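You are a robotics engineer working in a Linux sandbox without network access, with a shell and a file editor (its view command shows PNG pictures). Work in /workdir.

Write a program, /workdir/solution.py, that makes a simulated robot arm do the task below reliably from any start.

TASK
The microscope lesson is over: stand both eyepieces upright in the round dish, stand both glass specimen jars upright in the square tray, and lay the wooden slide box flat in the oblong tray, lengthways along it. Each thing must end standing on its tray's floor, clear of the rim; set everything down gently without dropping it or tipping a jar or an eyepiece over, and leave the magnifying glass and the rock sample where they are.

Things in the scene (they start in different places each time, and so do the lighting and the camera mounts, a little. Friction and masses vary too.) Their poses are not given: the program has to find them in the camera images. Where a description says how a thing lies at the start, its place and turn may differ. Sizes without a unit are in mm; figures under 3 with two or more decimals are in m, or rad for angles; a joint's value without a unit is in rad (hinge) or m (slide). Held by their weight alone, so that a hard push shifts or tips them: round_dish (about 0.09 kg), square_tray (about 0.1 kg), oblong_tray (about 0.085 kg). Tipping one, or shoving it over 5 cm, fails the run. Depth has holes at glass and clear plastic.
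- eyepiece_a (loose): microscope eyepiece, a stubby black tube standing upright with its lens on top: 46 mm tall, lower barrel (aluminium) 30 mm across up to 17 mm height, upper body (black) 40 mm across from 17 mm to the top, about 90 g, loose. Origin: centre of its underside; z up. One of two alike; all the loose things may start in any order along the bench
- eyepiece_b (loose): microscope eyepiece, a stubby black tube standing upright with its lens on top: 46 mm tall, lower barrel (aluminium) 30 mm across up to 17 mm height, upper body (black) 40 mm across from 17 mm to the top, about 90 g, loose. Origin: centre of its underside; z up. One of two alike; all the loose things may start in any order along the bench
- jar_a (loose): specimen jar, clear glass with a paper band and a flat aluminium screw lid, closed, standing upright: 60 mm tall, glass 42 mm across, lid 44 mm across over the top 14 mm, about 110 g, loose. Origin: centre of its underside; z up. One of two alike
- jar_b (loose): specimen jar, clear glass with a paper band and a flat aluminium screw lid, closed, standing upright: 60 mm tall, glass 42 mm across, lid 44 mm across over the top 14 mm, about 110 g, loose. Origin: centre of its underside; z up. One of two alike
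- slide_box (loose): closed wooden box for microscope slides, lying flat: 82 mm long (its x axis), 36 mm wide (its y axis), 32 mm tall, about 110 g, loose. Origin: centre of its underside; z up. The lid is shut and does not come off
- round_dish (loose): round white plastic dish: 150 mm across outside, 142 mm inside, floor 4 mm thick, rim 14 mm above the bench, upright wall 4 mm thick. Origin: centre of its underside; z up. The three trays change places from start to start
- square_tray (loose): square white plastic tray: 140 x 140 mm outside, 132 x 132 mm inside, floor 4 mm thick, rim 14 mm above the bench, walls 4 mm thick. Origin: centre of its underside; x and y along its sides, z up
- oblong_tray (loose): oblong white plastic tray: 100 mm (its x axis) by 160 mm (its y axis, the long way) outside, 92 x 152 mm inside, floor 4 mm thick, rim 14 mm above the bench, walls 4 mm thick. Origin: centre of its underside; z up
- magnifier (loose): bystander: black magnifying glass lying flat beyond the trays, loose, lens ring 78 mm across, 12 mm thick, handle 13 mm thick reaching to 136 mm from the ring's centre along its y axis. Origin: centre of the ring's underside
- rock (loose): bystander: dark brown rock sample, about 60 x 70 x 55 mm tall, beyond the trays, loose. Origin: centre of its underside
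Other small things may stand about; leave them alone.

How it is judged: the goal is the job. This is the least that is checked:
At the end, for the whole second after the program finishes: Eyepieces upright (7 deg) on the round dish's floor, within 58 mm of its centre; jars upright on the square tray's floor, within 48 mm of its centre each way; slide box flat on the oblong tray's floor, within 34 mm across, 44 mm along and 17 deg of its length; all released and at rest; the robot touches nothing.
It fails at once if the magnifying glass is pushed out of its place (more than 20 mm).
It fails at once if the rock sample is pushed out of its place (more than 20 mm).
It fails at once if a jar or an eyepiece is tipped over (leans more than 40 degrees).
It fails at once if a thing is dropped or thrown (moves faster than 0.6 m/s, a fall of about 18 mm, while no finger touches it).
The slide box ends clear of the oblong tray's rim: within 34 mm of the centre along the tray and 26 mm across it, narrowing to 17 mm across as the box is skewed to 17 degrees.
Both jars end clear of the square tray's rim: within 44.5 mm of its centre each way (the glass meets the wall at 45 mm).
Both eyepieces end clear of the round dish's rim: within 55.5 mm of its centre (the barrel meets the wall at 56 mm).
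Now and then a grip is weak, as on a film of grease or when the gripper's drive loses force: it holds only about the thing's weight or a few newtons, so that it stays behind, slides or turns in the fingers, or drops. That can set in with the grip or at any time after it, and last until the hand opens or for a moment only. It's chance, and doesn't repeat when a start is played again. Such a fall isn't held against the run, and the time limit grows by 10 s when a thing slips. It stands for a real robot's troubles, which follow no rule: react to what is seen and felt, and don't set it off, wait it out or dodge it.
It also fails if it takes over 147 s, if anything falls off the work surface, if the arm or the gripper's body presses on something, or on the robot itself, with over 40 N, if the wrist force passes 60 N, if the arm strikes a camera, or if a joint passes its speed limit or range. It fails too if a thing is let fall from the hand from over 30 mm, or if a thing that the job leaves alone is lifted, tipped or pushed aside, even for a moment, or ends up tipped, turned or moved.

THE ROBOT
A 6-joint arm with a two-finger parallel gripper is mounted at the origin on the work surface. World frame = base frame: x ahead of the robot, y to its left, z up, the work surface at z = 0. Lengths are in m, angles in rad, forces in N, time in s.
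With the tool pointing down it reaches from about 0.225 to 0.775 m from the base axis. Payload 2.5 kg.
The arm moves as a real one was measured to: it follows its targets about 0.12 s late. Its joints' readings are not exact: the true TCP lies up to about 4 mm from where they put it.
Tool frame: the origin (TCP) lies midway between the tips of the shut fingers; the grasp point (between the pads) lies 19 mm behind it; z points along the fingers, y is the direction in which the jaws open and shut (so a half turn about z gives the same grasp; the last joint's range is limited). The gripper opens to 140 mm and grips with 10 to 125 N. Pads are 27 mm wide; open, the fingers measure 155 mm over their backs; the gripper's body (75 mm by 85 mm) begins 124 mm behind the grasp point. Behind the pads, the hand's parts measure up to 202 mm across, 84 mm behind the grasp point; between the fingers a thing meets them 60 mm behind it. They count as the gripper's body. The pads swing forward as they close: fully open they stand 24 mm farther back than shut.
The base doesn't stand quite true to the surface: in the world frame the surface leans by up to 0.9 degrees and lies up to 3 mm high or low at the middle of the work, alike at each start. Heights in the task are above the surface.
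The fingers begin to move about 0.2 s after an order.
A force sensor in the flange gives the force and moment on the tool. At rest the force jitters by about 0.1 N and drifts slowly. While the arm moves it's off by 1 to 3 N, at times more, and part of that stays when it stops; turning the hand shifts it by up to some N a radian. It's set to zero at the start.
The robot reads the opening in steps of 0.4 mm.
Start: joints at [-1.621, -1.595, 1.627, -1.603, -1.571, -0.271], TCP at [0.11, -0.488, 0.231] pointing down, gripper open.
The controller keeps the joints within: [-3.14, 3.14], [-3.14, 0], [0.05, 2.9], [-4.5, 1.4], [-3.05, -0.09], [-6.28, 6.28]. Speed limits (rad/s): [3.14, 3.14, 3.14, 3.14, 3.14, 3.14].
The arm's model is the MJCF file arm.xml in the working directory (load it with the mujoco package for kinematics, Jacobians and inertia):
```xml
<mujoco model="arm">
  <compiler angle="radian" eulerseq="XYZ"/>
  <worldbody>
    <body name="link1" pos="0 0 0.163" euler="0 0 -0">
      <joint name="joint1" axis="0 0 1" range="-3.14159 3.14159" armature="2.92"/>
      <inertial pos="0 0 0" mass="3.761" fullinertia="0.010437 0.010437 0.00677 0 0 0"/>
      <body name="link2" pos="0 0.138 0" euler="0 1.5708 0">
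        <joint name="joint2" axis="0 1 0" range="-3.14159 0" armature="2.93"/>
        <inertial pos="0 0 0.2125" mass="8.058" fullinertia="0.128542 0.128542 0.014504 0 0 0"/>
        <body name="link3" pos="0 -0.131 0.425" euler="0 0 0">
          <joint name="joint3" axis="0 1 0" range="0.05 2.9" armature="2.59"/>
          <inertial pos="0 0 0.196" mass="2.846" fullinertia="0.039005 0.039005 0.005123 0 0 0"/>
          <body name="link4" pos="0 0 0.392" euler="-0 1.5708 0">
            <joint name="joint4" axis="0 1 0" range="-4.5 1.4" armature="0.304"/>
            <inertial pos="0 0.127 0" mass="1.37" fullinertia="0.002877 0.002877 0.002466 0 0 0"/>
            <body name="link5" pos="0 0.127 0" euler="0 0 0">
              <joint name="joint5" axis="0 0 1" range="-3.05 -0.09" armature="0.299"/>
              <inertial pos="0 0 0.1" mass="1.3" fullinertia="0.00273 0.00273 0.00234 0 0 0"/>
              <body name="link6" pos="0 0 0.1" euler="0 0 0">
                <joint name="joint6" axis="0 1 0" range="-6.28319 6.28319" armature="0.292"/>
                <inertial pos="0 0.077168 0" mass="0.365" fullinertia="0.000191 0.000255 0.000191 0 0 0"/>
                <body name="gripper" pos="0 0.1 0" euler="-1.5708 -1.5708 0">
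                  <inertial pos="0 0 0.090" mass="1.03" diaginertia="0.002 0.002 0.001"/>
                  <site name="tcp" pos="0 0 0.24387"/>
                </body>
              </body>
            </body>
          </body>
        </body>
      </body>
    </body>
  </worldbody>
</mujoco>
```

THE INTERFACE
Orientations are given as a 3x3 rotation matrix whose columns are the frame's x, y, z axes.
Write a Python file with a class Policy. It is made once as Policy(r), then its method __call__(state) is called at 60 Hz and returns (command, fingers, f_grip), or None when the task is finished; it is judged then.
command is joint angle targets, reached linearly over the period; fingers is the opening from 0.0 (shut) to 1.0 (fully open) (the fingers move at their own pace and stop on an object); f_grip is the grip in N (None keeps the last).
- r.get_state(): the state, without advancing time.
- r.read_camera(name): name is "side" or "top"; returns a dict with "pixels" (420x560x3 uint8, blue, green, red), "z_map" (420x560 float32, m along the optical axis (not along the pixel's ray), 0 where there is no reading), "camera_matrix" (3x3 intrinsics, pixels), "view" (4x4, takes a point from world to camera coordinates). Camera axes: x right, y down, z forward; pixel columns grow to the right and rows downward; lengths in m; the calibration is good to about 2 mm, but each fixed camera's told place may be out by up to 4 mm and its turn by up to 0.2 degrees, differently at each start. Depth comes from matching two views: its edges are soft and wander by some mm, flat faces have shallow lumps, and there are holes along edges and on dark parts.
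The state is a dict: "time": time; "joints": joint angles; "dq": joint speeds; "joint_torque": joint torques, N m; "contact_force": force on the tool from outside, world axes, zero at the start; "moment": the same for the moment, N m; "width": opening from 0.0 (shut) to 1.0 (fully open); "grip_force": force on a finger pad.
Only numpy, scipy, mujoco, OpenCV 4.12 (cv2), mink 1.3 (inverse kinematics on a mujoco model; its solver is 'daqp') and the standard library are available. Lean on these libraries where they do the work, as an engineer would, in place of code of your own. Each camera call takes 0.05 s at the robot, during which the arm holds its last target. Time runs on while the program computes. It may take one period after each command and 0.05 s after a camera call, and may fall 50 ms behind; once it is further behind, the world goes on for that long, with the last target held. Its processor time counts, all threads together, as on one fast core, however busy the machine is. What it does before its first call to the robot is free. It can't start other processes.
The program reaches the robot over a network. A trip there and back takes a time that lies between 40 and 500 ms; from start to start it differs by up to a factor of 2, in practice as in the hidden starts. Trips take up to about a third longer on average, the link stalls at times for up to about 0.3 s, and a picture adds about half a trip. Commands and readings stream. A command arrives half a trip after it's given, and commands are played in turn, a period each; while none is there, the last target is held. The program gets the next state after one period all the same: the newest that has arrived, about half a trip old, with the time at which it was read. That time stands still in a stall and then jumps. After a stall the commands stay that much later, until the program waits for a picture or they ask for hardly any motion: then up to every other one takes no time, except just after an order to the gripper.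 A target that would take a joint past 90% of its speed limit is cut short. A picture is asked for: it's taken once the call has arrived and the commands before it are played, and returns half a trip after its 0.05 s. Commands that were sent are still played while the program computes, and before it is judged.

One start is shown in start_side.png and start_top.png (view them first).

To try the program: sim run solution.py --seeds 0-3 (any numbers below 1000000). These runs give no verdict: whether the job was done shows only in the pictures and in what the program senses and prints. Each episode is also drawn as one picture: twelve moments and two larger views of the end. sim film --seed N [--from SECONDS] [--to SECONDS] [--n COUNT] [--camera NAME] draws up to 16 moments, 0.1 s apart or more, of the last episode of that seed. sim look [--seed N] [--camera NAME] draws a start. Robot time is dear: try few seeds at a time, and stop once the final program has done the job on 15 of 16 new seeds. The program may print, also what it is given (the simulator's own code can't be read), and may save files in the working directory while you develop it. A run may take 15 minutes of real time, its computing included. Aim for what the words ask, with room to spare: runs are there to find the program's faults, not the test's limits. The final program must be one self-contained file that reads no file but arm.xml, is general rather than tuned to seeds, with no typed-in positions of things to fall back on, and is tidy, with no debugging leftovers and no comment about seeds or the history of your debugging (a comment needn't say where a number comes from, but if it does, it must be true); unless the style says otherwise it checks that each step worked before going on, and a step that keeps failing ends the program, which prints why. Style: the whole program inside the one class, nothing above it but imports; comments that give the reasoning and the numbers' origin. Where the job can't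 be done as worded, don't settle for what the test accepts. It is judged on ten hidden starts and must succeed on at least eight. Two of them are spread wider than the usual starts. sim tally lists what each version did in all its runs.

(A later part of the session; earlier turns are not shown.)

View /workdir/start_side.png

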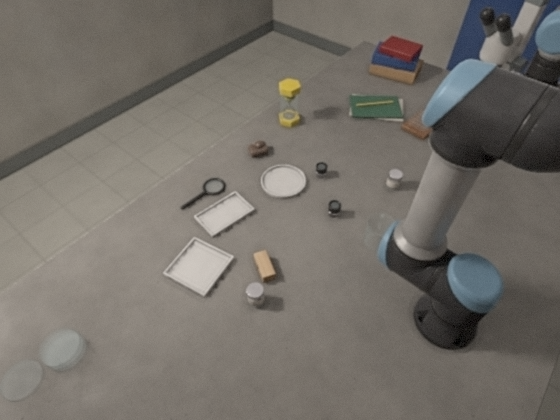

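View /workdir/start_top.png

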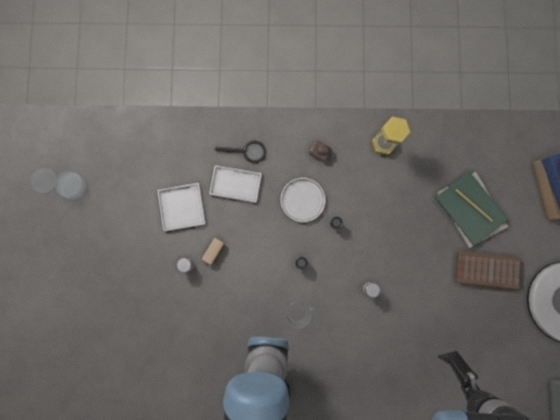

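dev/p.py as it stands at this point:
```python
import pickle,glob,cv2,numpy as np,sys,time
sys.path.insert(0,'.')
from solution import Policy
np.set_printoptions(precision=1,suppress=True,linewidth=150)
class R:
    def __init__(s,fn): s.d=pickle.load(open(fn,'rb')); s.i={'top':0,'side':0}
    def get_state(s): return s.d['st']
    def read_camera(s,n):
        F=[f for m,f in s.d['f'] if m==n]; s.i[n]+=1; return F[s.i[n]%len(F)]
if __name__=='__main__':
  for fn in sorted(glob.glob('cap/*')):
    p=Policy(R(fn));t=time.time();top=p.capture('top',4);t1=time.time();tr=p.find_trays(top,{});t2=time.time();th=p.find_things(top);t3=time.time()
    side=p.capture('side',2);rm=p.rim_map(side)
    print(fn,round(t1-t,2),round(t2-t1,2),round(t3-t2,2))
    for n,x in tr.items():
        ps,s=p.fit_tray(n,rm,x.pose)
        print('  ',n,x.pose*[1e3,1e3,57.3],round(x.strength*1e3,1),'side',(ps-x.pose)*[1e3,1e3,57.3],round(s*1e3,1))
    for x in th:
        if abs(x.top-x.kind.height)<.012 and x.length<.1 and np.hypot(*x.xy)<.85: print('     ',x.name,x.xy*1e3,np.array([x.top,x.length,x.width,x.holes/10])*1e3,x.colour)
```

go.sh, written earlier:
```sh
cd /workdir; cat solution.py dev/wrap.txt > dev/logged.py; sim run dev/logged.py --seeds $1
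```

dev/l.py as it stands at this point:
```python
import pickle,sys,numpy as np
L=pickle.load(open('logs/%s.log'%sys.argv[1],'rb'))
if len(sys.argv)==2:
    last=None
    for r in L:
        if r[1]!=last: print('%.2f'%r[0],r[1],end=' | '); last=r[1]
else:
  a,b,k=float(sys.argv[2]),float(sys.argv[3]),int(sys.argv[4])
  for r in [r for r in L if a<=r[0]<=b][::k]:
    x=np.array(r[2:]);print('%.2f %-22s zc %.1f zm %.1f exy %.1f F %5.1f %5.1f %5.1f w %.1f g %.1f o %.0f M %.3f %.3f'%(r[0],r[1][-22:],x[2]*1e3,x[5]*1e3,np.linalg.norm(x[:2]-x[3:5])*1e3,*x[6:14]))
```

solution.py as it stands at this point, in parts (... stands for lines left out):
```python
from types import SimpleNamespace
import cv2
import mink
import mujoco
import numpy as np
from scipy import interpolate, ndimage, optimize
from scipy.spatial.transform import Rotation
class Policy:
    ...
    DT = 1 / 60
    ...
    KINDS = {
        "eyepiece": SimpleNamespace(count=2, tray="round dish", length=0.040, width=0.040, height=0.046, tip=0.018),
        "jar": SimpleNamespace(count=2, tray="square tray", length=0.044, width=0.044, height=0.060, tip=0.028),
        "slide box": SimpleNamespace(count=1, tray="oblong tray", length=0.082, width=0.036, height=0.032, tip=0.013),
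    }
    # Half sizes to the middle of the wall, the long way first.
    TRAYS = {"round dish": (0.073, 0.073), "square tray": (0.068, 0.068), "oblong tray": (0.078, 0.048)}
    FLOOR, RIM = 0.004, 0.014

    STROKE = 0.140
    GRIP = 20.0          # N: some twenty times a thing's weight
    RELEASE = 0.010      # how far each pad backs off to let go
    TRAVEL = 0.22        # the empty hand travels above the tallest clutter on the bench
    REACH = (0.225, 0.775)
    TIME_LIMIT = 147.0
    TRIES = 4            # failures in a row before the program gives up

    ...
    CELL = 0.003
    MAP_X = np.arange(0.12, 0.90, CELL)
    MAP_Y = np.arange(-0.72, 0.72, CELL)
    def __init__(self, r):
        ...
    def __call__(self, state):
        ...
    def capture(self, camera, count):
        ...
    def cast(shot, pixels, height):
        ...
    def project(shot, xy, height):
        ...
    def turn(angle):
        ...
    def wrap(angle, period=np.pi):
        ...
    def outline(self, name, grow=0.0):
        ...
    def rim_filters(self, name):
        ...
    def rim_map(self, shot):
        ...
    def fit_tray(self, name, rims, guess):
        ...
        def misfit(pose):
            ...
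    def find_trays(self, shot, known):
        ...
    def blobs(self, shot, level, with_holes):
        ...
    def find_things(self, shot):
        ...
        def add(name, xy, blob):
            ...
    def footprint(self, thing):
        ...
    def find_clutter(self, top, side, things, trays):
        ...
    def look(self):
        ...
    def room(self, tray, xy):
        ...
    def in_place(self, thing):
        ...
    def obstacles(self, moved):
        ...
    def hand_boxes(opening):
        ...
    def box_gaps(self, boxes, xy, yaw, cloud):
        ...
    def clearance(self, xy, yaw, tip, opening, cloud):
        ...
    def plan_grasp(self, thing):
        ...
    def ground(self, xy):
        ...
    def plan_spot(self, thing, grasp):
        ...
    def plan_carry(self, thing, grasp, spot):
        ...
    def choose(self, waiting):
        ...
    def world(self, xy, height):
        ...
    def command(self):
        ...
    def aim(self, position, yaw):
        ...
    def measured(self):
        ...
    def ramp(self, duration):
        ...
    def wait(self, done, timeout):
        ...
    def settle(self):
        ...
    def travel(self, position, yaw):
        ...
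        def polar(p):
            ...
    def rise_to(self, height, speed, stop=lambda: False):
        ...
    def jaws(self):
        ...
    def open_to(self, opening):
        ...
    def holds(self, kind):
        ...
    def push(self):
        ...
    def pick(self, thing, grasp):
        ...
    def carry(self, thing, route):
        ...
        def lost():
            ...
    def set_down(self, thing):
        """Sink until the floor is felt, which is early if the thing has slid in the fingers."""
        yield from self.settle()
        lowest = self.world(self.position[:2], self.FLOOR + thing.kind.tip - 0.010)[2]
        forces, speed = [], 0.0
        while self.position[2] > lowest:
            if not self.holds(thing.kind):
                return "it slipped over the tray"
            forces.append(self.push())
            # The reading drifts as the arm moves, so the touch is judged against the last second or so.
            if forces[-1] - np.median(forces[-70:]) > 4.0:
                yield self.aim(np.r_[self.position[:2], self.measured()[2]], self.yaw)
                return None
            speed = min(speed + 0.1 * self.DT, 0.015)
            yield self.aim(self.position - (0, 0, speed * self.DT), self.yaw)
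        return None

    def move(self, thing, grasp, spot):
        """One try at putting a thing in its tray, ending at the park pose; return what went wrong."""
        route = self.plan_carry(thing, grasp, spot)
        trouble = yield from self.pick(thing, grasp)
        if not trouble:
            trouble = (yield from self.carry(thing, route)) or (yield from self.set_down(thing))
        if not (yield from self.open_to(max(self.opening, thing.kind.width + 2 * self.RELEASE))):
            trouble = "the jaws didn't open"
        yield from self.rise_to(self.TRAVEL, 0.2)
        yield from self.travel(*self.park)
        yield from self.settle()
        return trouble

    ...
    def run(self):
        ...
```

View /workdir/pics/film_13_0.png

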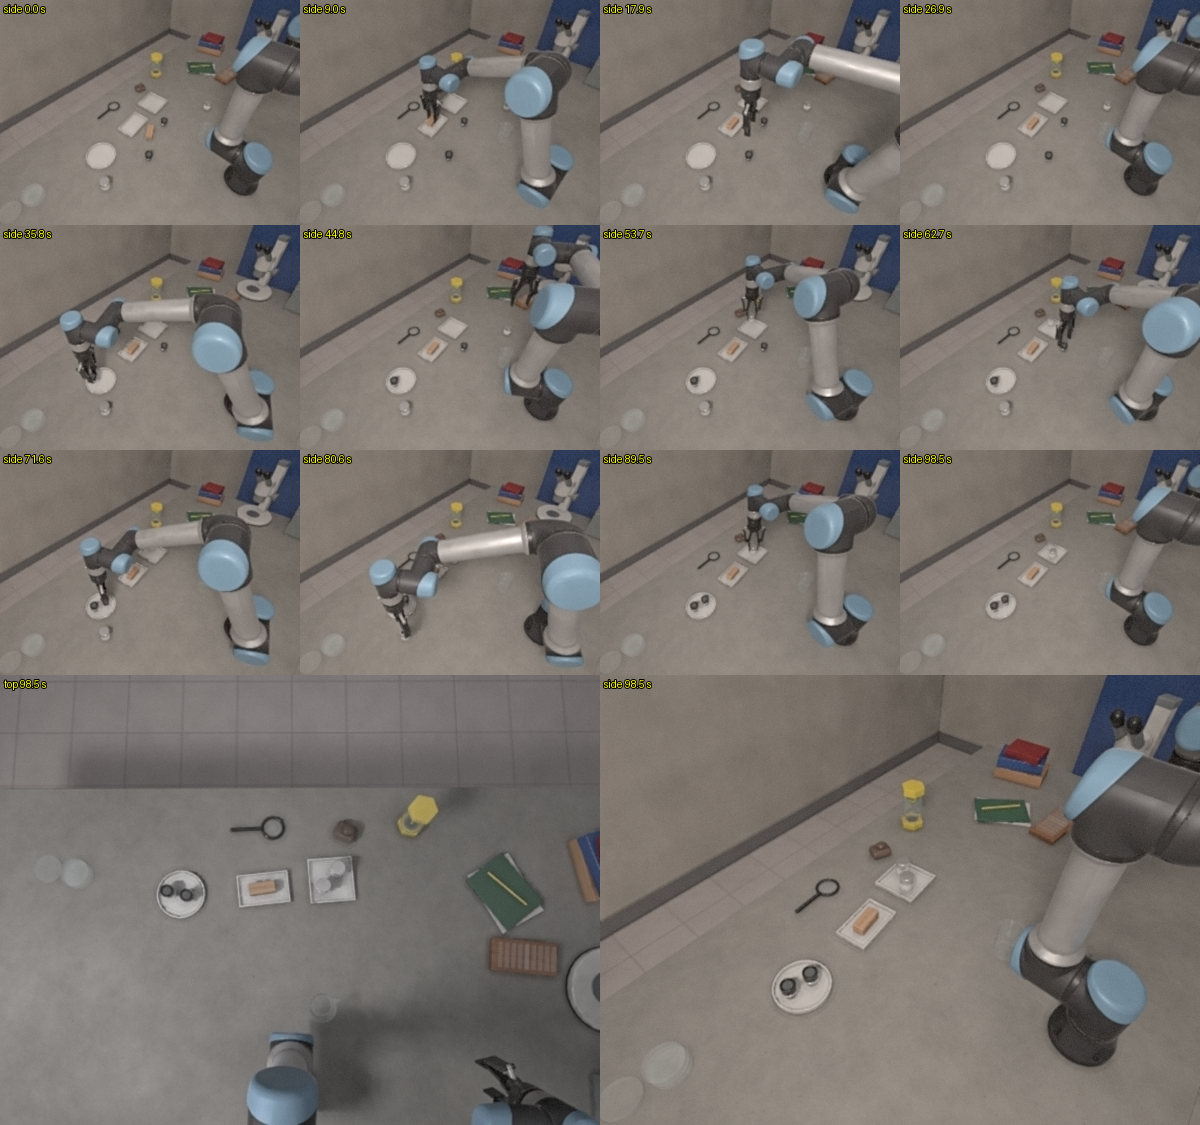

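```bash
cd /workdir; python - <<'E'
s=open('solution.py').read()
a=s.index("        lowest = self.world(");b=s.index("    def move(self")
s=s[:a]+'''        due = self.world(self.position[:2], self.FLOOR + thing.kind.tip)[2]
        forces, speed = [], 0.0
        # In a weak grip the touch is too soft to feel; 4 mm past the due height the thing is down anyway.
        while self.position[2] > due - 0.004:
            if not self.holds(thing.kind):
                return "it slipped over the tray"
            forces.append(self.push())
            # The reading drifts as the arm moves, so the touch is judged against the last second or so.
            if forces[-1] - np.median(forces[-70:]) > 3.0:
                yield self.aim(np.r_[self.position[:2], self.measured()[2]], self.yaw)
                return None
            # The arm runs on for 0.25 s after a touch and presses some 10 N a mm, so it creeps at the end.
            speed = min(speed + 0.1 * self.DT, np.clip(4 * (self.position[2] - due - 0.002), 0.003, 0.015))
            yield self.aim(self.position - (0, 0, speed * self.DT), self.yaw)
        yield from self.settle()
        return None

'''+s[b:]
s=s.replace("GRIP = 20.0          # N: some twenty","GRIP = 15.0          # N: some fifteen")
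open('solution.py','w').write(s)
E
cat > dev/ev.py <<'E'
import pickle,sys,numpy as np
for tag in sys.argv[1:]:
  L=pickle.load(open('logs/%s.log'%tag,'rb'));print(tag)
  X=np.array([r[2:] for r in L]);T=np.array([r[0] for r in L]);ph=[r[1] for r in L]
  inn=np.array(['carry' in p or 'set_down' in p for p in ph]);st=np.nonzero(np.diff(inn.astype(int))==1)[0]+1;en=np.nonzero(np.diff(inn.astype(int))==-1)[0]+1
  for a,b in zip(st,en):
    w=np.nonzero(X[a+10:b,10]<12.5)[0]+a+10
    print('   %.1f-%.1f %s w0 %.1f wmin %.1f Fpk %.1f closeF %.1f'%(T[a],T[b],ph[b-1],X[a,9],X[a:b,9].min(),X[b-10:b+30,8].max()-np.median(X[b-60:b,8]),np.linalg.norm(X[a-25:a,6:9]-X[a-30,6:9],axis=1).max()),'' if not len(w) else 'WEAK %.2f-%.2f %s g=%s'%(T[w[0]],T[w[-1]],ph[w[0]],X[w[:40:4],10].round(1)))
E
time sh dev/go.sh 1-6 | tee dev/o.txt; python dev/ev.py $(grep TAG dev/o.txt | awk '{print $2}')
```

```text
seed 1: ran (99.42 s, 3.19 s of it while the program computed)
  peaks (forces smoothed over 0.04 s; joint_speed as a share of its limit): {'wrist_N': 7.13, 'joint_speed': 0.57}
  printed:
    TAG 14784_8219
    shift [ 3.8 -4.1] bench [-2.9 -5.4 -2.3]
      t=16.1 slide box err(pad,jaw) [4.3 3.3] top 36 gaps 25 25 touch 0.5 jjees
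      t=32.1 jar err(pad,jaw) [2.  5.7] top 64 gaps 25 21 touch 0.4 jjees
      t=47.6 eyepiece err(pad,jaw) [-1.6  4.2] top 46 gaps 25 20 touch 0.5 jjees
      t=64.6 eyepiece err(pad,jaw) [0.5 6.4] top 47 gaps 25 20 touch -4.0 jjees
      t=83.9 jar err(pad,jaw) [6.5 7.7] top 62 gaps 25 18 touch 0.2 jjees
      t=97.2 jar err(pad,jaw) [-0.4  7.8] top 63 gaps 25 18 touch 3.8 jjees
    Done: all five things are seen in their trays.
seed 2: ran (88.65 s, 2.14 s of it while the program computed)
  peaks (forces smoothed over 0.04 s; joint_speed as a share of its limit): {'wrist_N': 5.81, 'joint_speed': 0.6}
  printed:
    TAG 14784_8220
    shift [1.  2.1] bench [ 1.1 -5.6  0.8]
      t=17.4 eyepiece err(pad,jaw) [0.5 2.3] top 46 gaps 25 20 touch 0.1 jjees
      t=36.1 eyepiece err(pad,jaw) [-3.1  4.3] top 46 gaps 25 20 touch -4.0 jjees
      t=51.7 jar err(pad,jaw) [-3.2  6.6] top 65 gaps 25 21 touch -0.2 jjees
      t=68.5 jar err(pad,jaw) [-4.2  5.8] top 63 gaps 25 18 touch -4.0 jjees
      t=86.2 slide box err(pad,jaw) [-5.  -2.1] top 35 gaps 25 25 touch -0.5 jjees
    Done: all five things are seen in their trays.
seed 3: ran (87.98 s, 3.02 s of it while the program computed)
  peaks (forces smoothed over 0.04 s; joint_speed as a share of its limit): {'wrist_N': 17.96, 'joint_speed': 0.56}
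  printed:
    TAG 14784_8221
    shift [0.4 1.3] bench [-0.8 -8.5 -0.4]
      t=16.1 jar err(pad,jaw) [-1.9  2.1] top 63 gaps 25 21 touch 0.2 jjees
      t=33.9 slide box err(pad,jaw) [4.4 3.2] top 36 gaps 25 25 touch -0.7 jjees
      t=50.4 jar err(pad,jaw) [-1.9  2. ] top 64 gaps 25 19 touch 11.9 jjees
      t=67.8 eyepiece err(pad,jaw) [-1.2  0.9] top 46 gaps 25 20 touch 1.2 jjees
      t=85.6 eyepiece err(pad,jaw) [-1.1 -0.7] top 46 gaps 25 20 touch 1.5 jjees
    Done: all five things are seen in their trays.
seed 4: ran (103.89 s, 3.92 s of it while the program computed)
  peaks (forces smoothed over 0.04 s; joint_speed as a share of its limit): {'wrist_N': 5.3, 'joint_speed': 0.57}
  printed:
    TAG 14784_8222
    shift [ 0.2 -2.6] bench [-2.  -4.3 -3.9]
      t=16.5 slide box err(pad,jaw) [1.  3.8] top 37 gaps 25 25 touch 0.1 jjees
    jar: it slipped in the lift; looking again.
      t=25.3 jar err(pad,jaw) [-253.7  -87.2] top 60 gaps 25 21  jjees
    jar: it slipped in the lift; looking again.
      t=34.2 jar err(pad,jaw) [-256.2  -68.5] top 60 gaps 25 21  jjees
      t=50.6 jar err(pad,jaw) [-3.8  3.1] top 64 gaps 25 21 touch 0.4 jjees
      t=68.3 eyepiece err(pad,jaw) [-0.5  5.1] top 47 gaps 25 20 touch 0.6 jjees
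      t=85.5 eyepiece err(pad,jaw) [-0.4  4.3] top 45 gaps 25 20 touch 0.4 jjees
      t=101.6 jar err(pad,jaw) [5.6 7.5] top 63 gaps 25 21 touch 0.3 jjees
    Done: all five things are seen in their trays.
seed 5: ran (100.81 s, 3.69 s of it while the program computed)
  peaks (forces smoothed over 0.04 s; joint_speed as a share of its limit): {'wrist_N': 6.65, 'joint_speed': 0.6}
  printed:
    TAG 14888_13947
    shift [-0.   1.6] bench [-0.9 -4.5 -1.7]
    slide box: it slipped in the lift; looking again.
      t=10.0 slide box err(pad,jaw) [-51.7 146.5] top 32 gaps 25 25  jjees
      t=25.3 slide box err(pad,jaw) [1.  4.8] top 37 gaps 25 25 touch 0.1 jjees
      t=42.5 eyepiece err(pad,jaw) [-0.7  5.5] top 47 gaps 25 20 touch 0.3 jjees
      t=59.9 jar err(pad,jaw) [-1.6  6.6] top 64 gaps 25 21 touch 0.4 jjees
      t=77.3 eyepiece err(pad,jaw) [3.2 5.2] top 47 gaps 25 20 touch -0.2 jjees
      t=98.6 jar err(pad,jaw) [ 8.9 -6. ] top 64 gaps 23 21 touch -0.6 jjees
    Done: all five things are seen in their trays.
seed 6: ran (89.08 s, 2.42 s of it while the program computed)
  peaks (forces smoothed over 0.04 s; joint_speed as a share of its limit): {'wrist_N': 7.7, 'joint_speed': 0.57}
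  printed:
    TAG 14891_14252
    shift [2.5 1.4] bench [ 0.7 -6.7  0.4]
      t=16.5 eyepiece err(pad,jaw) [-1.   4.1] top 46 gaps 25 20 touch 0.0 jjees
      t=33.5 eyepiece err(pad,jaw) [4.9 1.2] top 45 gaps 25 18 touch -0.2 jjees
      t=50.1 jar err(pad,jaw) [-2.6  7.9] top 62 gaps 25 21 touch -0.2 jjees
      t=68.4 jar err(pad,jaw) [-2.9  5.5] top 63 gaps 25 18 touch -0.4 jjees
      t=86.9 slide box err(pad,jaw) [-1.   2.9] top 36 gaps 25 25 touch 0.7 jjees
    Done: all five things are seen in their trays.
seed 1 drawn, picture: /workdir/pics/film_19_1.png
seed 2 drawn, picture: /workdir/pics/film_19_2.png
seed 3 drawn, picture: /workdir/pics/film_19_3.png
seed 4 drawn, picture: /workdir/pics/film_19_4.png
seed 5 drawn, picture: /workdir/pics/film_19_5.png
seed 6 drawn, picture: /workdir/pics/film_19_6.png
6 run
14784_8219
   6.5-12.4 move/set_down/set_down w0 35.2 wmin 35.2 Fpk 7.7 closeF 19.8 
   21.9-28.9 move/set_down/set_down w0 43.0 wmin 43.0 Fpk 6.7 closeF 13.4 
   37.2-44.3 move/set_down/set_down w0 39.3 wmin 39.3 Fpk 5.0 closeF 12.5 
   52.5-61.3 move/set_down/set_down/settle/wait w0 39.3 wmin 39.3 Fpk 0.3 closeF 15.5 
   70.7-80.6 move/set_down/set_down w0 43.0 wmin 43.0 Fpk 6.8 closeF 12.3 
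   89.0-93.9 move/set_down/set_down w0 43.0 wmin 43.0 Fpk 9.4 closeF 9.3 WEAK 90.22-90.25 move/carry g=[9.9]
14784_8220
   6.8-13.4 move/set_down/set_down w0 38.9 wmin 38.9 Fpk 6.0 closeF 11.0 
   24.0-32.0 move/set_down/set_down/settle/wait w0 38.9 wmin 38.9 Fpk 0.2 closeF 11.2 
   41.1-48.6 move/set_down/set_down w0 43.0 wmin 43.0 Fpk 5.2 closeF 8.4 
   57.0-65.3 move/set_down/set_down/settle/wait w0 43.0 wmin 43.0 Fpk 0.3 closeF 7.9 
   73.3-82.6 move/set_down/set_down w0 35.2 wmin 35.2 Fpk 7.1 closeF 13.5 
14784_8221
   5.9-12.9 move/set_down/set_down w0 43.0 wmin 43.0 Fpk 5.9 closeF 10.5 
   22.6-30.1 move/set_down/set_down w0 35.2 wmin 35.2 Fpk 6.1 closeF 17.1 
   40.2-47.2 move/set_down/set_down w0 43.0 wmin 42.6 Fpk 21.9 closeF 11.4 WEAK 40.41-40.74 move/carry/rise_to g=[11.1  8.1  7.8  7.5  7.1  6.6]
   55.7-63.9 move/set_down/set_down w0 39.3 wmin 39.3 Fpk 7.1 closeF 11.8 
   72.5-81.6 move/set_down/set_down w0 39.3 wmin 39.3 Fpk 7.3 closeF 10.5 
14784_8222
   6.1-12.8 move/set_down/set_down w0 35.5 wmin 35.5 Fpk 6.8 closeF 4.0 
   21.7-22.5 move/carry/rise_to w0 43.0 wmin 41.9 Fpk 0.8 closeF 6.9 WEAK 21.90-22.48 move/carry/rise_to g=[11.4  2.6  2.3  2.2  2.1  2.   1.8  1.5  2. ]
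   30.6-31.4 move/carry/rise_to w0 43.0 wmin 41.5 Fpk 1.3 closeF 5.4 WEAK 30.80-31.38 move/carry/rise_to g=[11.4  3.   2.7  2.6  2.5  2.3  2.1  1.8  2.4]
   39.7-47.3 move/set_down/set_down w0 43.0 wmin 43.0 Fpk 5.0 closeF 5.0 
   57.0-64.4 move/set_down/set_down w0 39.3 wmin 39.3 Fpk 4.9 closeF 3.8 
   74.4-81.5 move/set_down/set_down w0 39.3 wmin 39.3 Fpk 5.8 closeF 14.9 
   90.3-98.3 move/set_down/set_down w0 43.0 wmin 43.0 Fpk 4.9 closeF 9.5 
14888_13947
   6.2-6.8 move/carry/rise_to w0 35.5 wmin 29.5 Fpk 0.4 closeF 17.3 WEAK 6.33-6.73 move/carry/rise_to g=[7.6 4.  3.7 3.5 3.1 2.6 0. ]
   15.6-21.5 move/set_down/set_down w0 35.2 wmin 35.2 Fpk 5.7 closeF 16.4 
   31.8-38.5 move/set_down/set_down w0 39.3 wmin 39.3 Fpk 4.9 closeF 9.8 
   48.4-56.2 move/set_down/set_down w0 43.0 wmin 43.0 Fpk 8.3 closeF 11.2 
   65.2-73.4 move/set_down/set_down w0 39.3 wmin 39.3 Fpk 5.5 closeF 12.6 
   82.0-94.2 move/set_down/set_down w0 43.0 wmin 43.0 Fpk 5.3 closeF 7.1 
14891_14252
   6.4-12.9 move/set_down/set_down w0 39.3 wmin 38.9 Fpk 6.0 closeF 7.3 
   22.7-29.7 move/set_down/set_down w0 39.3 wmin 38.9 Fpk 6.0 closeF 4.3 
   38.6-46.9 move/set_down/set_down w0 43.0 wmin 43.0 Fpk 8.7 closeF 7.4 
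   55.9-65.5 move/set_down/set_down w0 43.0 wmin 43.0 Fpk 5.0 closeF 5.7 
   73.1-82.8 move/set_down/set_down w0 35.2 wmin 35.2 Fpk 5.1 closeF 2.2 

real	3m50.954s
user	0m0.032s
sys	0m0.014s
```

```bash
cd /workdir; cat > dev/cal.py <<'E'
import sys;sys.path.insert(0,'dev')
from p import *
rows=[]
for tag in sys.argv[1:]:
    n=len(glob.glob(f'logs/{tag}_*.pkl'));r=R(f'logs/{tag}_0.pkl');p=Policy(r);last=None;A=[];b=[]
    for i in range(n):
        r.d=pickle.load(open(f'logs/{tag}_{i}.pkl','rb'));p.look()
        if last:
            th,g,sp=last;t=min([t for t in p.things if t.name==th.name],key=lambda t:np.linalg.norm(t.xy-sp.xy));e=t.xy-sp.xy
            if np.linalg.norm(e)<.02:
                y=g.yaw+p.wrap(sp.yaw-g.yaw);u,nn=p.turn(y).T;u0=p.turn(g.yaw)[:,0]
                rows.append((tag,th.name,th.xy,sp.xy,u0,u,nn,e,p.shift));A+=[nn,u-u0];b+=[e@nn,e@u]
        last=p.choose([t for t in p.things if not p.in_place(t)])
    A=np.array(A);b=np.array(b);x=np.linalg.lstsq(A,b,rcond=None)[0];print(tag,'e',x*1e3,'shift',p.shift*1e3,'res',(b-A@x)*1e3)
pickle.dump(rows,open('dev/rows.pkl','wb'))
E
python dev/cal.py 14588_5853 $(grep TAG dev/o.txt | awk '{print $2}')
cat > dev/cal2.py <<'E'
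import pickle,numpy as np
np.set_printoptions(precision=1,suppress=True,linewidth=150)
rows=pickle.load(open('dev/rows.pkl','rb'))
def fit(name,B):
    A=[];b=[]
    for tag,nm,p0,p1,u0,u,n,e,sh in rows:
        A+=[n@B(p1,sh),u@B(p1,sh)-u0@B(p0,sh)];b+=[e@n,e@u]
    A=np.array(A);b=np.array(b);x=np.linalg.lstsq(A,b,rcond=None)[0];print(name,x*1e3,'rms',(b-A@x).std()*1e3,np.sqrt((b**2).mean())*1e3,abs(b-A@x).max()*1e3)
fit('const',lambda p,s:np.eye(2))
fit('polar',lambda p,s:np.c_[p/np.linalg.norm(p),np.array([-p[1],p[0]])/np.linalg.norm(p)])
fit('const+rot',lambda p,s:np.c_[np.eye(2),[-p[1],p[0]-.5]])
fit('const+rot+scale',lambda p,s:np.c_[np.eye(2),[-p[1],p[0]-.5],p-[.5,0]])
fit('const+shift',lambda p,s:np.c_[np.eye(2),s*1e3])
E
python dev/cal2.py; python dev/l.py 14784_8219 58 62 8;  python dev/l.py 14784_8222 21.6 23.2 3
```

```text
14588_5853 e [-1.5  4.6] shift [-2.2 -0.5] res [-0.2  1.6 -0.8 -0.6  2.6 -1.3 -0.5 -1.8 -2.8  6.2]
14784_8219 e [-5.4  6.1] shift [ 3.8 -4.1] res [-1.2  2.4 -0.8  2.   1.  -1.6  0.2 -1.9 -0.1  4.4 -0.3 -0.4]
14784_8220 e [3.2 5. ] shift [1.  2.1] res [-0.   0.5 -0.9 -0.2  0.7 -3.2 -0.1 -1.2  1.9 -3.9]
14784_8221 e [-2.7  2.8] shift [0.4 1.3] res [ 0.  -1.9 -1.2  0.2  1.2  0.6 -0.5 -1.7 -0.1 -1.5]
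14784_8222 e [-3.   4.1] shift [ 0.2 -2.6] res [-0.4  2.5 -0.9 -3.8  0.  -0.5 -0.6 -0.4  2.4  0.4]
14888_13947 e [-5.3  3.1] shift [-0.   1.6] res [-0.6 -2.4 -0.2 -0.7  1.5 -1.6 -0.9 -1.8 -0.3  2.9]
14891_14252 e [-0.4  4.6] shift [2.5 1.4] res [-0.5 -1.   1.3  2.7  3.5 -2.6  2.   1.6 -3.5  4.6]
const [-2.1  4.9] rms 2.4275273470089815 4.1395213101056925 6.8449478499673235
polar [-2.8  4.7] rms 1.9620611312900107 4.1395213101056925 4.572223806416458
const+rot [-1.8  4.4  4.4] rms 2.290448811598133 4.1395213101056925 5.885495201955186
const+rot+scale [-1.5  4.7  4.1 -8.7] rms 1.5365802685011956 4.1395213101056925 3.754529538957952
const+shift [-2.   4.8 -0.1] rms 2.4160438521962737 4.1395213101056925 6.958687515152351
58.01 move/set_down/set_down zc 30.7 zm 33.4 exy 0.1 F   1.0   5.5  -0.8 w 39.3 g 15.1 o 26 M 0.029 -0.007
58.14 move/set_down/set_down zc 28.7 zm 31.4 exy 0.1 F   1.2   4.9  -0.5 w 39.3 g 15.1 o 26 M 0.035 -0.016
58.27 move/set_down/set_down zc 26.7 zm 29.4 exy 0.1 F   1.3   5.5  -0.7 w 39.3 g 15.1 o 26 M 0.035 -0.011
58.41 move/set_down/set_down zc 24.7 zm 27.4 exy 0.1 F   1.7   5.4  -0.9 w 39.3 g 15.1 o 26 M 0.029 -0.009
58.54 move/set_down/set_down zc 22.9 zm 25.4 exy 0.1 F   1.4   5.1  -0.5 w 39.3 g 15.1 o 26 M 0.030 -0.005
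58.67 move/set_down/set_down zc 21.9 zm 23.5 exy 0.1 F   1.5   5.0  -0.3 w 39.3 g 15.1 o 26 M 0.031 -0.020
58.81 move/set_down/set_down zc 21.3 zm 22.2 exy 0.1 F   1.6   5.0  -0.9 w 39.3 g 15.1 o 26 M 0.032 -0.015
58.94 move/set_down/set_down zc 20.9 zm 21.4 exy 0.1 F   1.8   5.5  -0.7 w 39.3 g 15.1 o 26 M 0.026 -0.005
59.08 move/set_down/set_down zc 20.5 zm 20.9 exy 0.1 F   1.4   5.1  -1.1 w 39.3 g 15.1 o 26 M 0.033 -0.004
59.21 move/set_down/set_down zc 20.1 zm 20.5 exy 0.1 F   1.3   5.2  -0.8 w 39.3 g 15.1 o 26 M 0.030 -0.006
59.34 move/set_down/set_down zc 19.7 zm 20.1 exy 0.1 F   1.3   5.2  -0.9 w 39.3 g 15.1 o 26 M 0.035 -0.011
59.48 move/set_down/set_down zc 19.3 zm 19.7 exy 0.1 F   1.5   5.4  -0.8 w 39.3 g 15.1 o 26 M 0.035 -0.013
59.61 move/set_down/set_down zc 18.9 zm 19.3 exy 0.1 F   1.6   5.3  -0.8 w 39.3 g 15.1 o 26 M 0.030 -0.010
59.74 move/set_down/set_down zc 18.5 zm 19.1 exy 0.1 F   1.2   5.9   1.6 w 39.3 g 15.3 o 26 M 0.157 0.074
59.88 move/set_down/set_down zc 18.1 zm 18.8 exy 0.1 F   1.3   5.7   1.7 w 39.3 g 15.5 o 26 M 0.163 0.030
60.01 move/set_down/set_down zc 17.7 zm 18.4 exy 0.1 F   1.1   5.7   1.5 w 39.3 g 15.6 o 26 M 0.152 0.017
60.14 move/set_down/set_down zc 17.3 zm 18.0 exy 0.1 F   1.1   5.7   1.2 w 39.3 g 15.7 o 26 M 0.168 0.007
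60.27 move/set_down/set_down zc 16.9 zm 17.6 exy 0.1 F   1.0   5.6   1.6 w 39.3 g 15.9 o 26 M 0.173 0.015
60.41 move/set_down/set_down zc 16.5 zm 17.2 exy 0.1 F   1.1   5.5   1.4 w 39.3 g 16.0 o 26 M 0.171 -0.005
60.60 move/set_down/set_down zc 16.1 zm 16.6 exy 0.1 F   0.9   5.6   1.6 w 39.3 g 16.2 o 26 M 0.171 0.004
60.73 move/set_down/set_down zc 15.7 zm 16.3 exy 0.1 F   1.2   5.5   1.6 w 39.3 g 16.3 o 26 M 0.167 0.019
60.87 move/set_down/set_down zc 15.3 zm 16.0 exy 0.1 F   1.1   5.4   1.5 w 39.3 g 16.4 o 26 M 0.167 0.001
61.00 move/set_down/set_down zc 14.9 zm 15.6 exy 0.1 F   1.1   5.6   1.9 w 39.3 g 16.5 o 26 M 0.172 0.008
61.13 move/set_down/set_down zc 14.5 zm 15.2 exy 0.1 F   1.0   5.5   2.0 w 39.3 g 16.7 o 26 M 0.179 0.000
61.27 move/open_to/wait      zc 14.4 zm 14.8 exy 0.1 F   1.3   5.6   1.9 w 39.3 g 16.8 o 60 M 0.171 0.015
61.40 move/open_to/wait      zc 14.4 zm 14.6 exy 0.1 F   0.7   5.3   1.7 w 39.3 g 16.9 o 60 M 0.165 0.002
61.53 move/open_to/wait      zc 14.4 zm 14.6 exy 0.1 F   1.0   4.7   0.4 w 40.0 g 1.9 o 60 M 0.027 -0.009
61.67 move/open_to/wait      zc 14.4 zm 14.4 exy 0.0 F   1.2   5.1   0.4 w 59.8 g 0.0 o 60 M 0.039 -0.008
61.80 move/rise_to           zc 15.6 zm 14.4 exy 0.0 F   1.2   5.2   0.3 w 59.8 g 0.0 o 60 M 0.041 -0.017
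61.93 move/rise_to           zc 24.6 zm 14.9 exy 0.1 F   1.3   5.5  -0.2 w 59.8 g 0.0 o 60 M 0.022 -0.023
21.60 move/pick/wait         zc 24.1 zm 24.1 exy 0.0 F   2.8  -7.6   1.9 w 53.5 g 0.4 o 30 M -1.245 -0.023
21.65 move/pick/wait         zc 24.1 zm 24.2 exy 0.0 F   2.9  -0.4   6.0 w 43.0 g 15.1 o 30 M 0.151 0.165
21.70 move/pick/wait         zc 24.1 zm 24.3 exy 0.1 F   3.5  -0.7   2.3 w 43.0 g 15.0 o 30 M 0.018 -0.074
21.75 move/carry/rise_to     zc 24.2 zm 24.3 exy 0.1 F   3.5  -0.4   2.5 w 43.0 g 15.0 o 30 M 0.023 -0.059
21.80 move/carry/rise_to     zc 24.4 zm 24.3 exy 0.1 F   3.8  -0.5   2.5 w 43.0 g 15.0 o 30 M 0.024 -0.063
21.85 move/carry/rise_to     zc 25.2 zm 24.2 exy 0.1 F   3.8  -0.8   1.8 w 43.0 g 15.0 o 30 M -0.034 -0.159
21.90 move/carry/rise_to     zc 26.7 zm 24.3 exy 0.1 F   4.2  -1.0  -0.0 w 43.4 g 11.4 o 30 M -0.078 -0.140
21.95 move/carry/rise_to     zc 29.1 zm 24.3 exy 0.1 F   3.6  -0.8   0.1 w 43.8 g 3.1 o 30 M -0.030 -0.129
22.00 move/carry/rise_to     zc 32.1 zm 24.8 exy 0.1 F   4.1  -0.8  -0.0 w 43.8 g 2.4 o 30 M -0.054 -0.118
22.05 move/carry/rise_to     zc 35.9 zm 25.8 exy 0.1 F   4.2  -0.5  -0.1 w 43.8 g 2.3 o 30 M -0.069 -0.129
22.10 move/carry/rise_to     zc 40.3 zm 27.4 exy 0.1 F   3.8  -1.0  -0.3 w 43.8 g 2.2 o 30 M -0.082 -0.124
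22.15 move/carry/rise_to     zc 45.1 zm 29.8 exy 0.1 F   4.4  -1.0  -0.9 w 43.8 g 2.2 o 30 M -0.086 -0.130
22.20 move/carry/rise_to     zc 50.1 zm 33.0 exy 0.1 F   4.4  -0.8  -0.9 w 43.8 g 2.1 o 30 M -0.045 -0.123
22.25 move/carry/rise_to     zc 55.1 zm 36.8 exy 0.1 F   4.3  -0.1  -0.9 w 43.8 g 2.0 o 30 M -0.039 -0.125
22.30 move/carry/rise_to     zc 59.9 zm 41.1 exy 0.1 F   4.4  -1.1  -1.1 w 43.8 g 1.8 o 30 M -0.006 -0.124
22.35 move/carry/rise_to     zc 64.3 zm 45.8 exy 0.1 F   4.7  -0.7  -1.0 w 43.8 g 1.7 o 30 M 0.018 -0.119
22.40 move/carry/rise_to     zc 68.1 zm 50.7 exy 0.0 F   4.6  -0.7   0.2 w 43.8 g 1.6 o 30 M 0.048 -0.121
22.45 move/carry/rise_to     zc 71.2 zm 55.5 exy 0.0 F   4.0   0.1  -1.0 w 43.4 g 2.1 o 30 M 0.041 -0.117
22.50 move/open_to/wait      zc 72.8 zm 60.2 exy 0.1 F   4.3  -0.6  -0.1 w 35.2 g 0.0 o 64 M -0.016 -0.129
22.55 move/open_to/wait      zc 72.8 zm 64.4 exy 0.1 F   4.2  -0.9   0.0 w 30.3 g 0.0 o 64 M -0.019 -0.124
22.60 move/open_to/wait      zc 72.8 zm 68.0 exy 0.1 F   4.2  -0.9   0.1 w 29.9 g 0.0 o 64 M -0.016 -0.128
22.65 move/open_to/wait      zc 72.8 zm 70.6 exy 0.2 F   3.8  -0.7   0.4 w 29.9 g 0.0 o 64 M -0.009 -0.127
22.70 move/open_to/wait      zc 72.8 zm 72.0 exy 0.2 F   3.9  -0.8   0.3 w 29.9 g 0.0 o 64 M -0.018 -0.122
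22.75 move/open_to/wait      zc 72.8 zm 72.5 exy 0.1 F   3.8  -0.8  -0.0 w 29.9 g 0.0 o 64 M -0.010 -0.133
22.80 move/open_to/wait      zc 72.8 zm 72.7 exy 0.1 F   3.7  -0.8   0.0 w 35.9 g 0.0 o 64 M -0.016 -0.125
22.85 move/open_to/wait      zc 72.8 zm 72.8 exy 0.0 F   3.8  -0.7  -0.3 w 48.2 g 0.0 o 64 M -0.020 -0.117
22.90 move/open_to/wait      zc 72.8 zm 72.8 exy 0.0 F   4.0  -0.7  -0.1 w 60.6 g 0.0 o 64 M -0.027 -0.129
22.95 move/open_to/wait      zc 72.8 zm 72.8 exy 0.0 F   4.2  -0.8  -0.4 w 64.0 g 0.0 o 64 M -0.026 -0.126
23.00 move/rise_to           zc 72.8 zm 72.8 exy 0.0 F   4.2  -0.8  -0.4 w 64.0 g 0.0 o 64 M -0.025 -0.135
23.05 move/rise_to           zc 73.2 zm 72.8 exy 0.0 F   4.0  -0.7  -0.1 w 64.0 g 0.0 o 64 M -0.007 -0.124
23.10 move/rise_to           zc 74.6 zm 72.8 exy 0.0 F   4.1  -0.8  -0.4 w 64.0 g 0.0 o 64 M -0.023 -0.128
23.15 move/rise_to           zc 77.7 zm 72.8 exy 0.0 F   4.2  -1.1  -0.0 w 64.0 g 0.0 o 64 M -0.019 -0.137
23.20 move/rise_to           zc 82.7 zm 73.1 exy 0.1 F   4.2  -0.9  -0.6 w 64.0 g 0.0 o 64 M -0.024 -0.118
```

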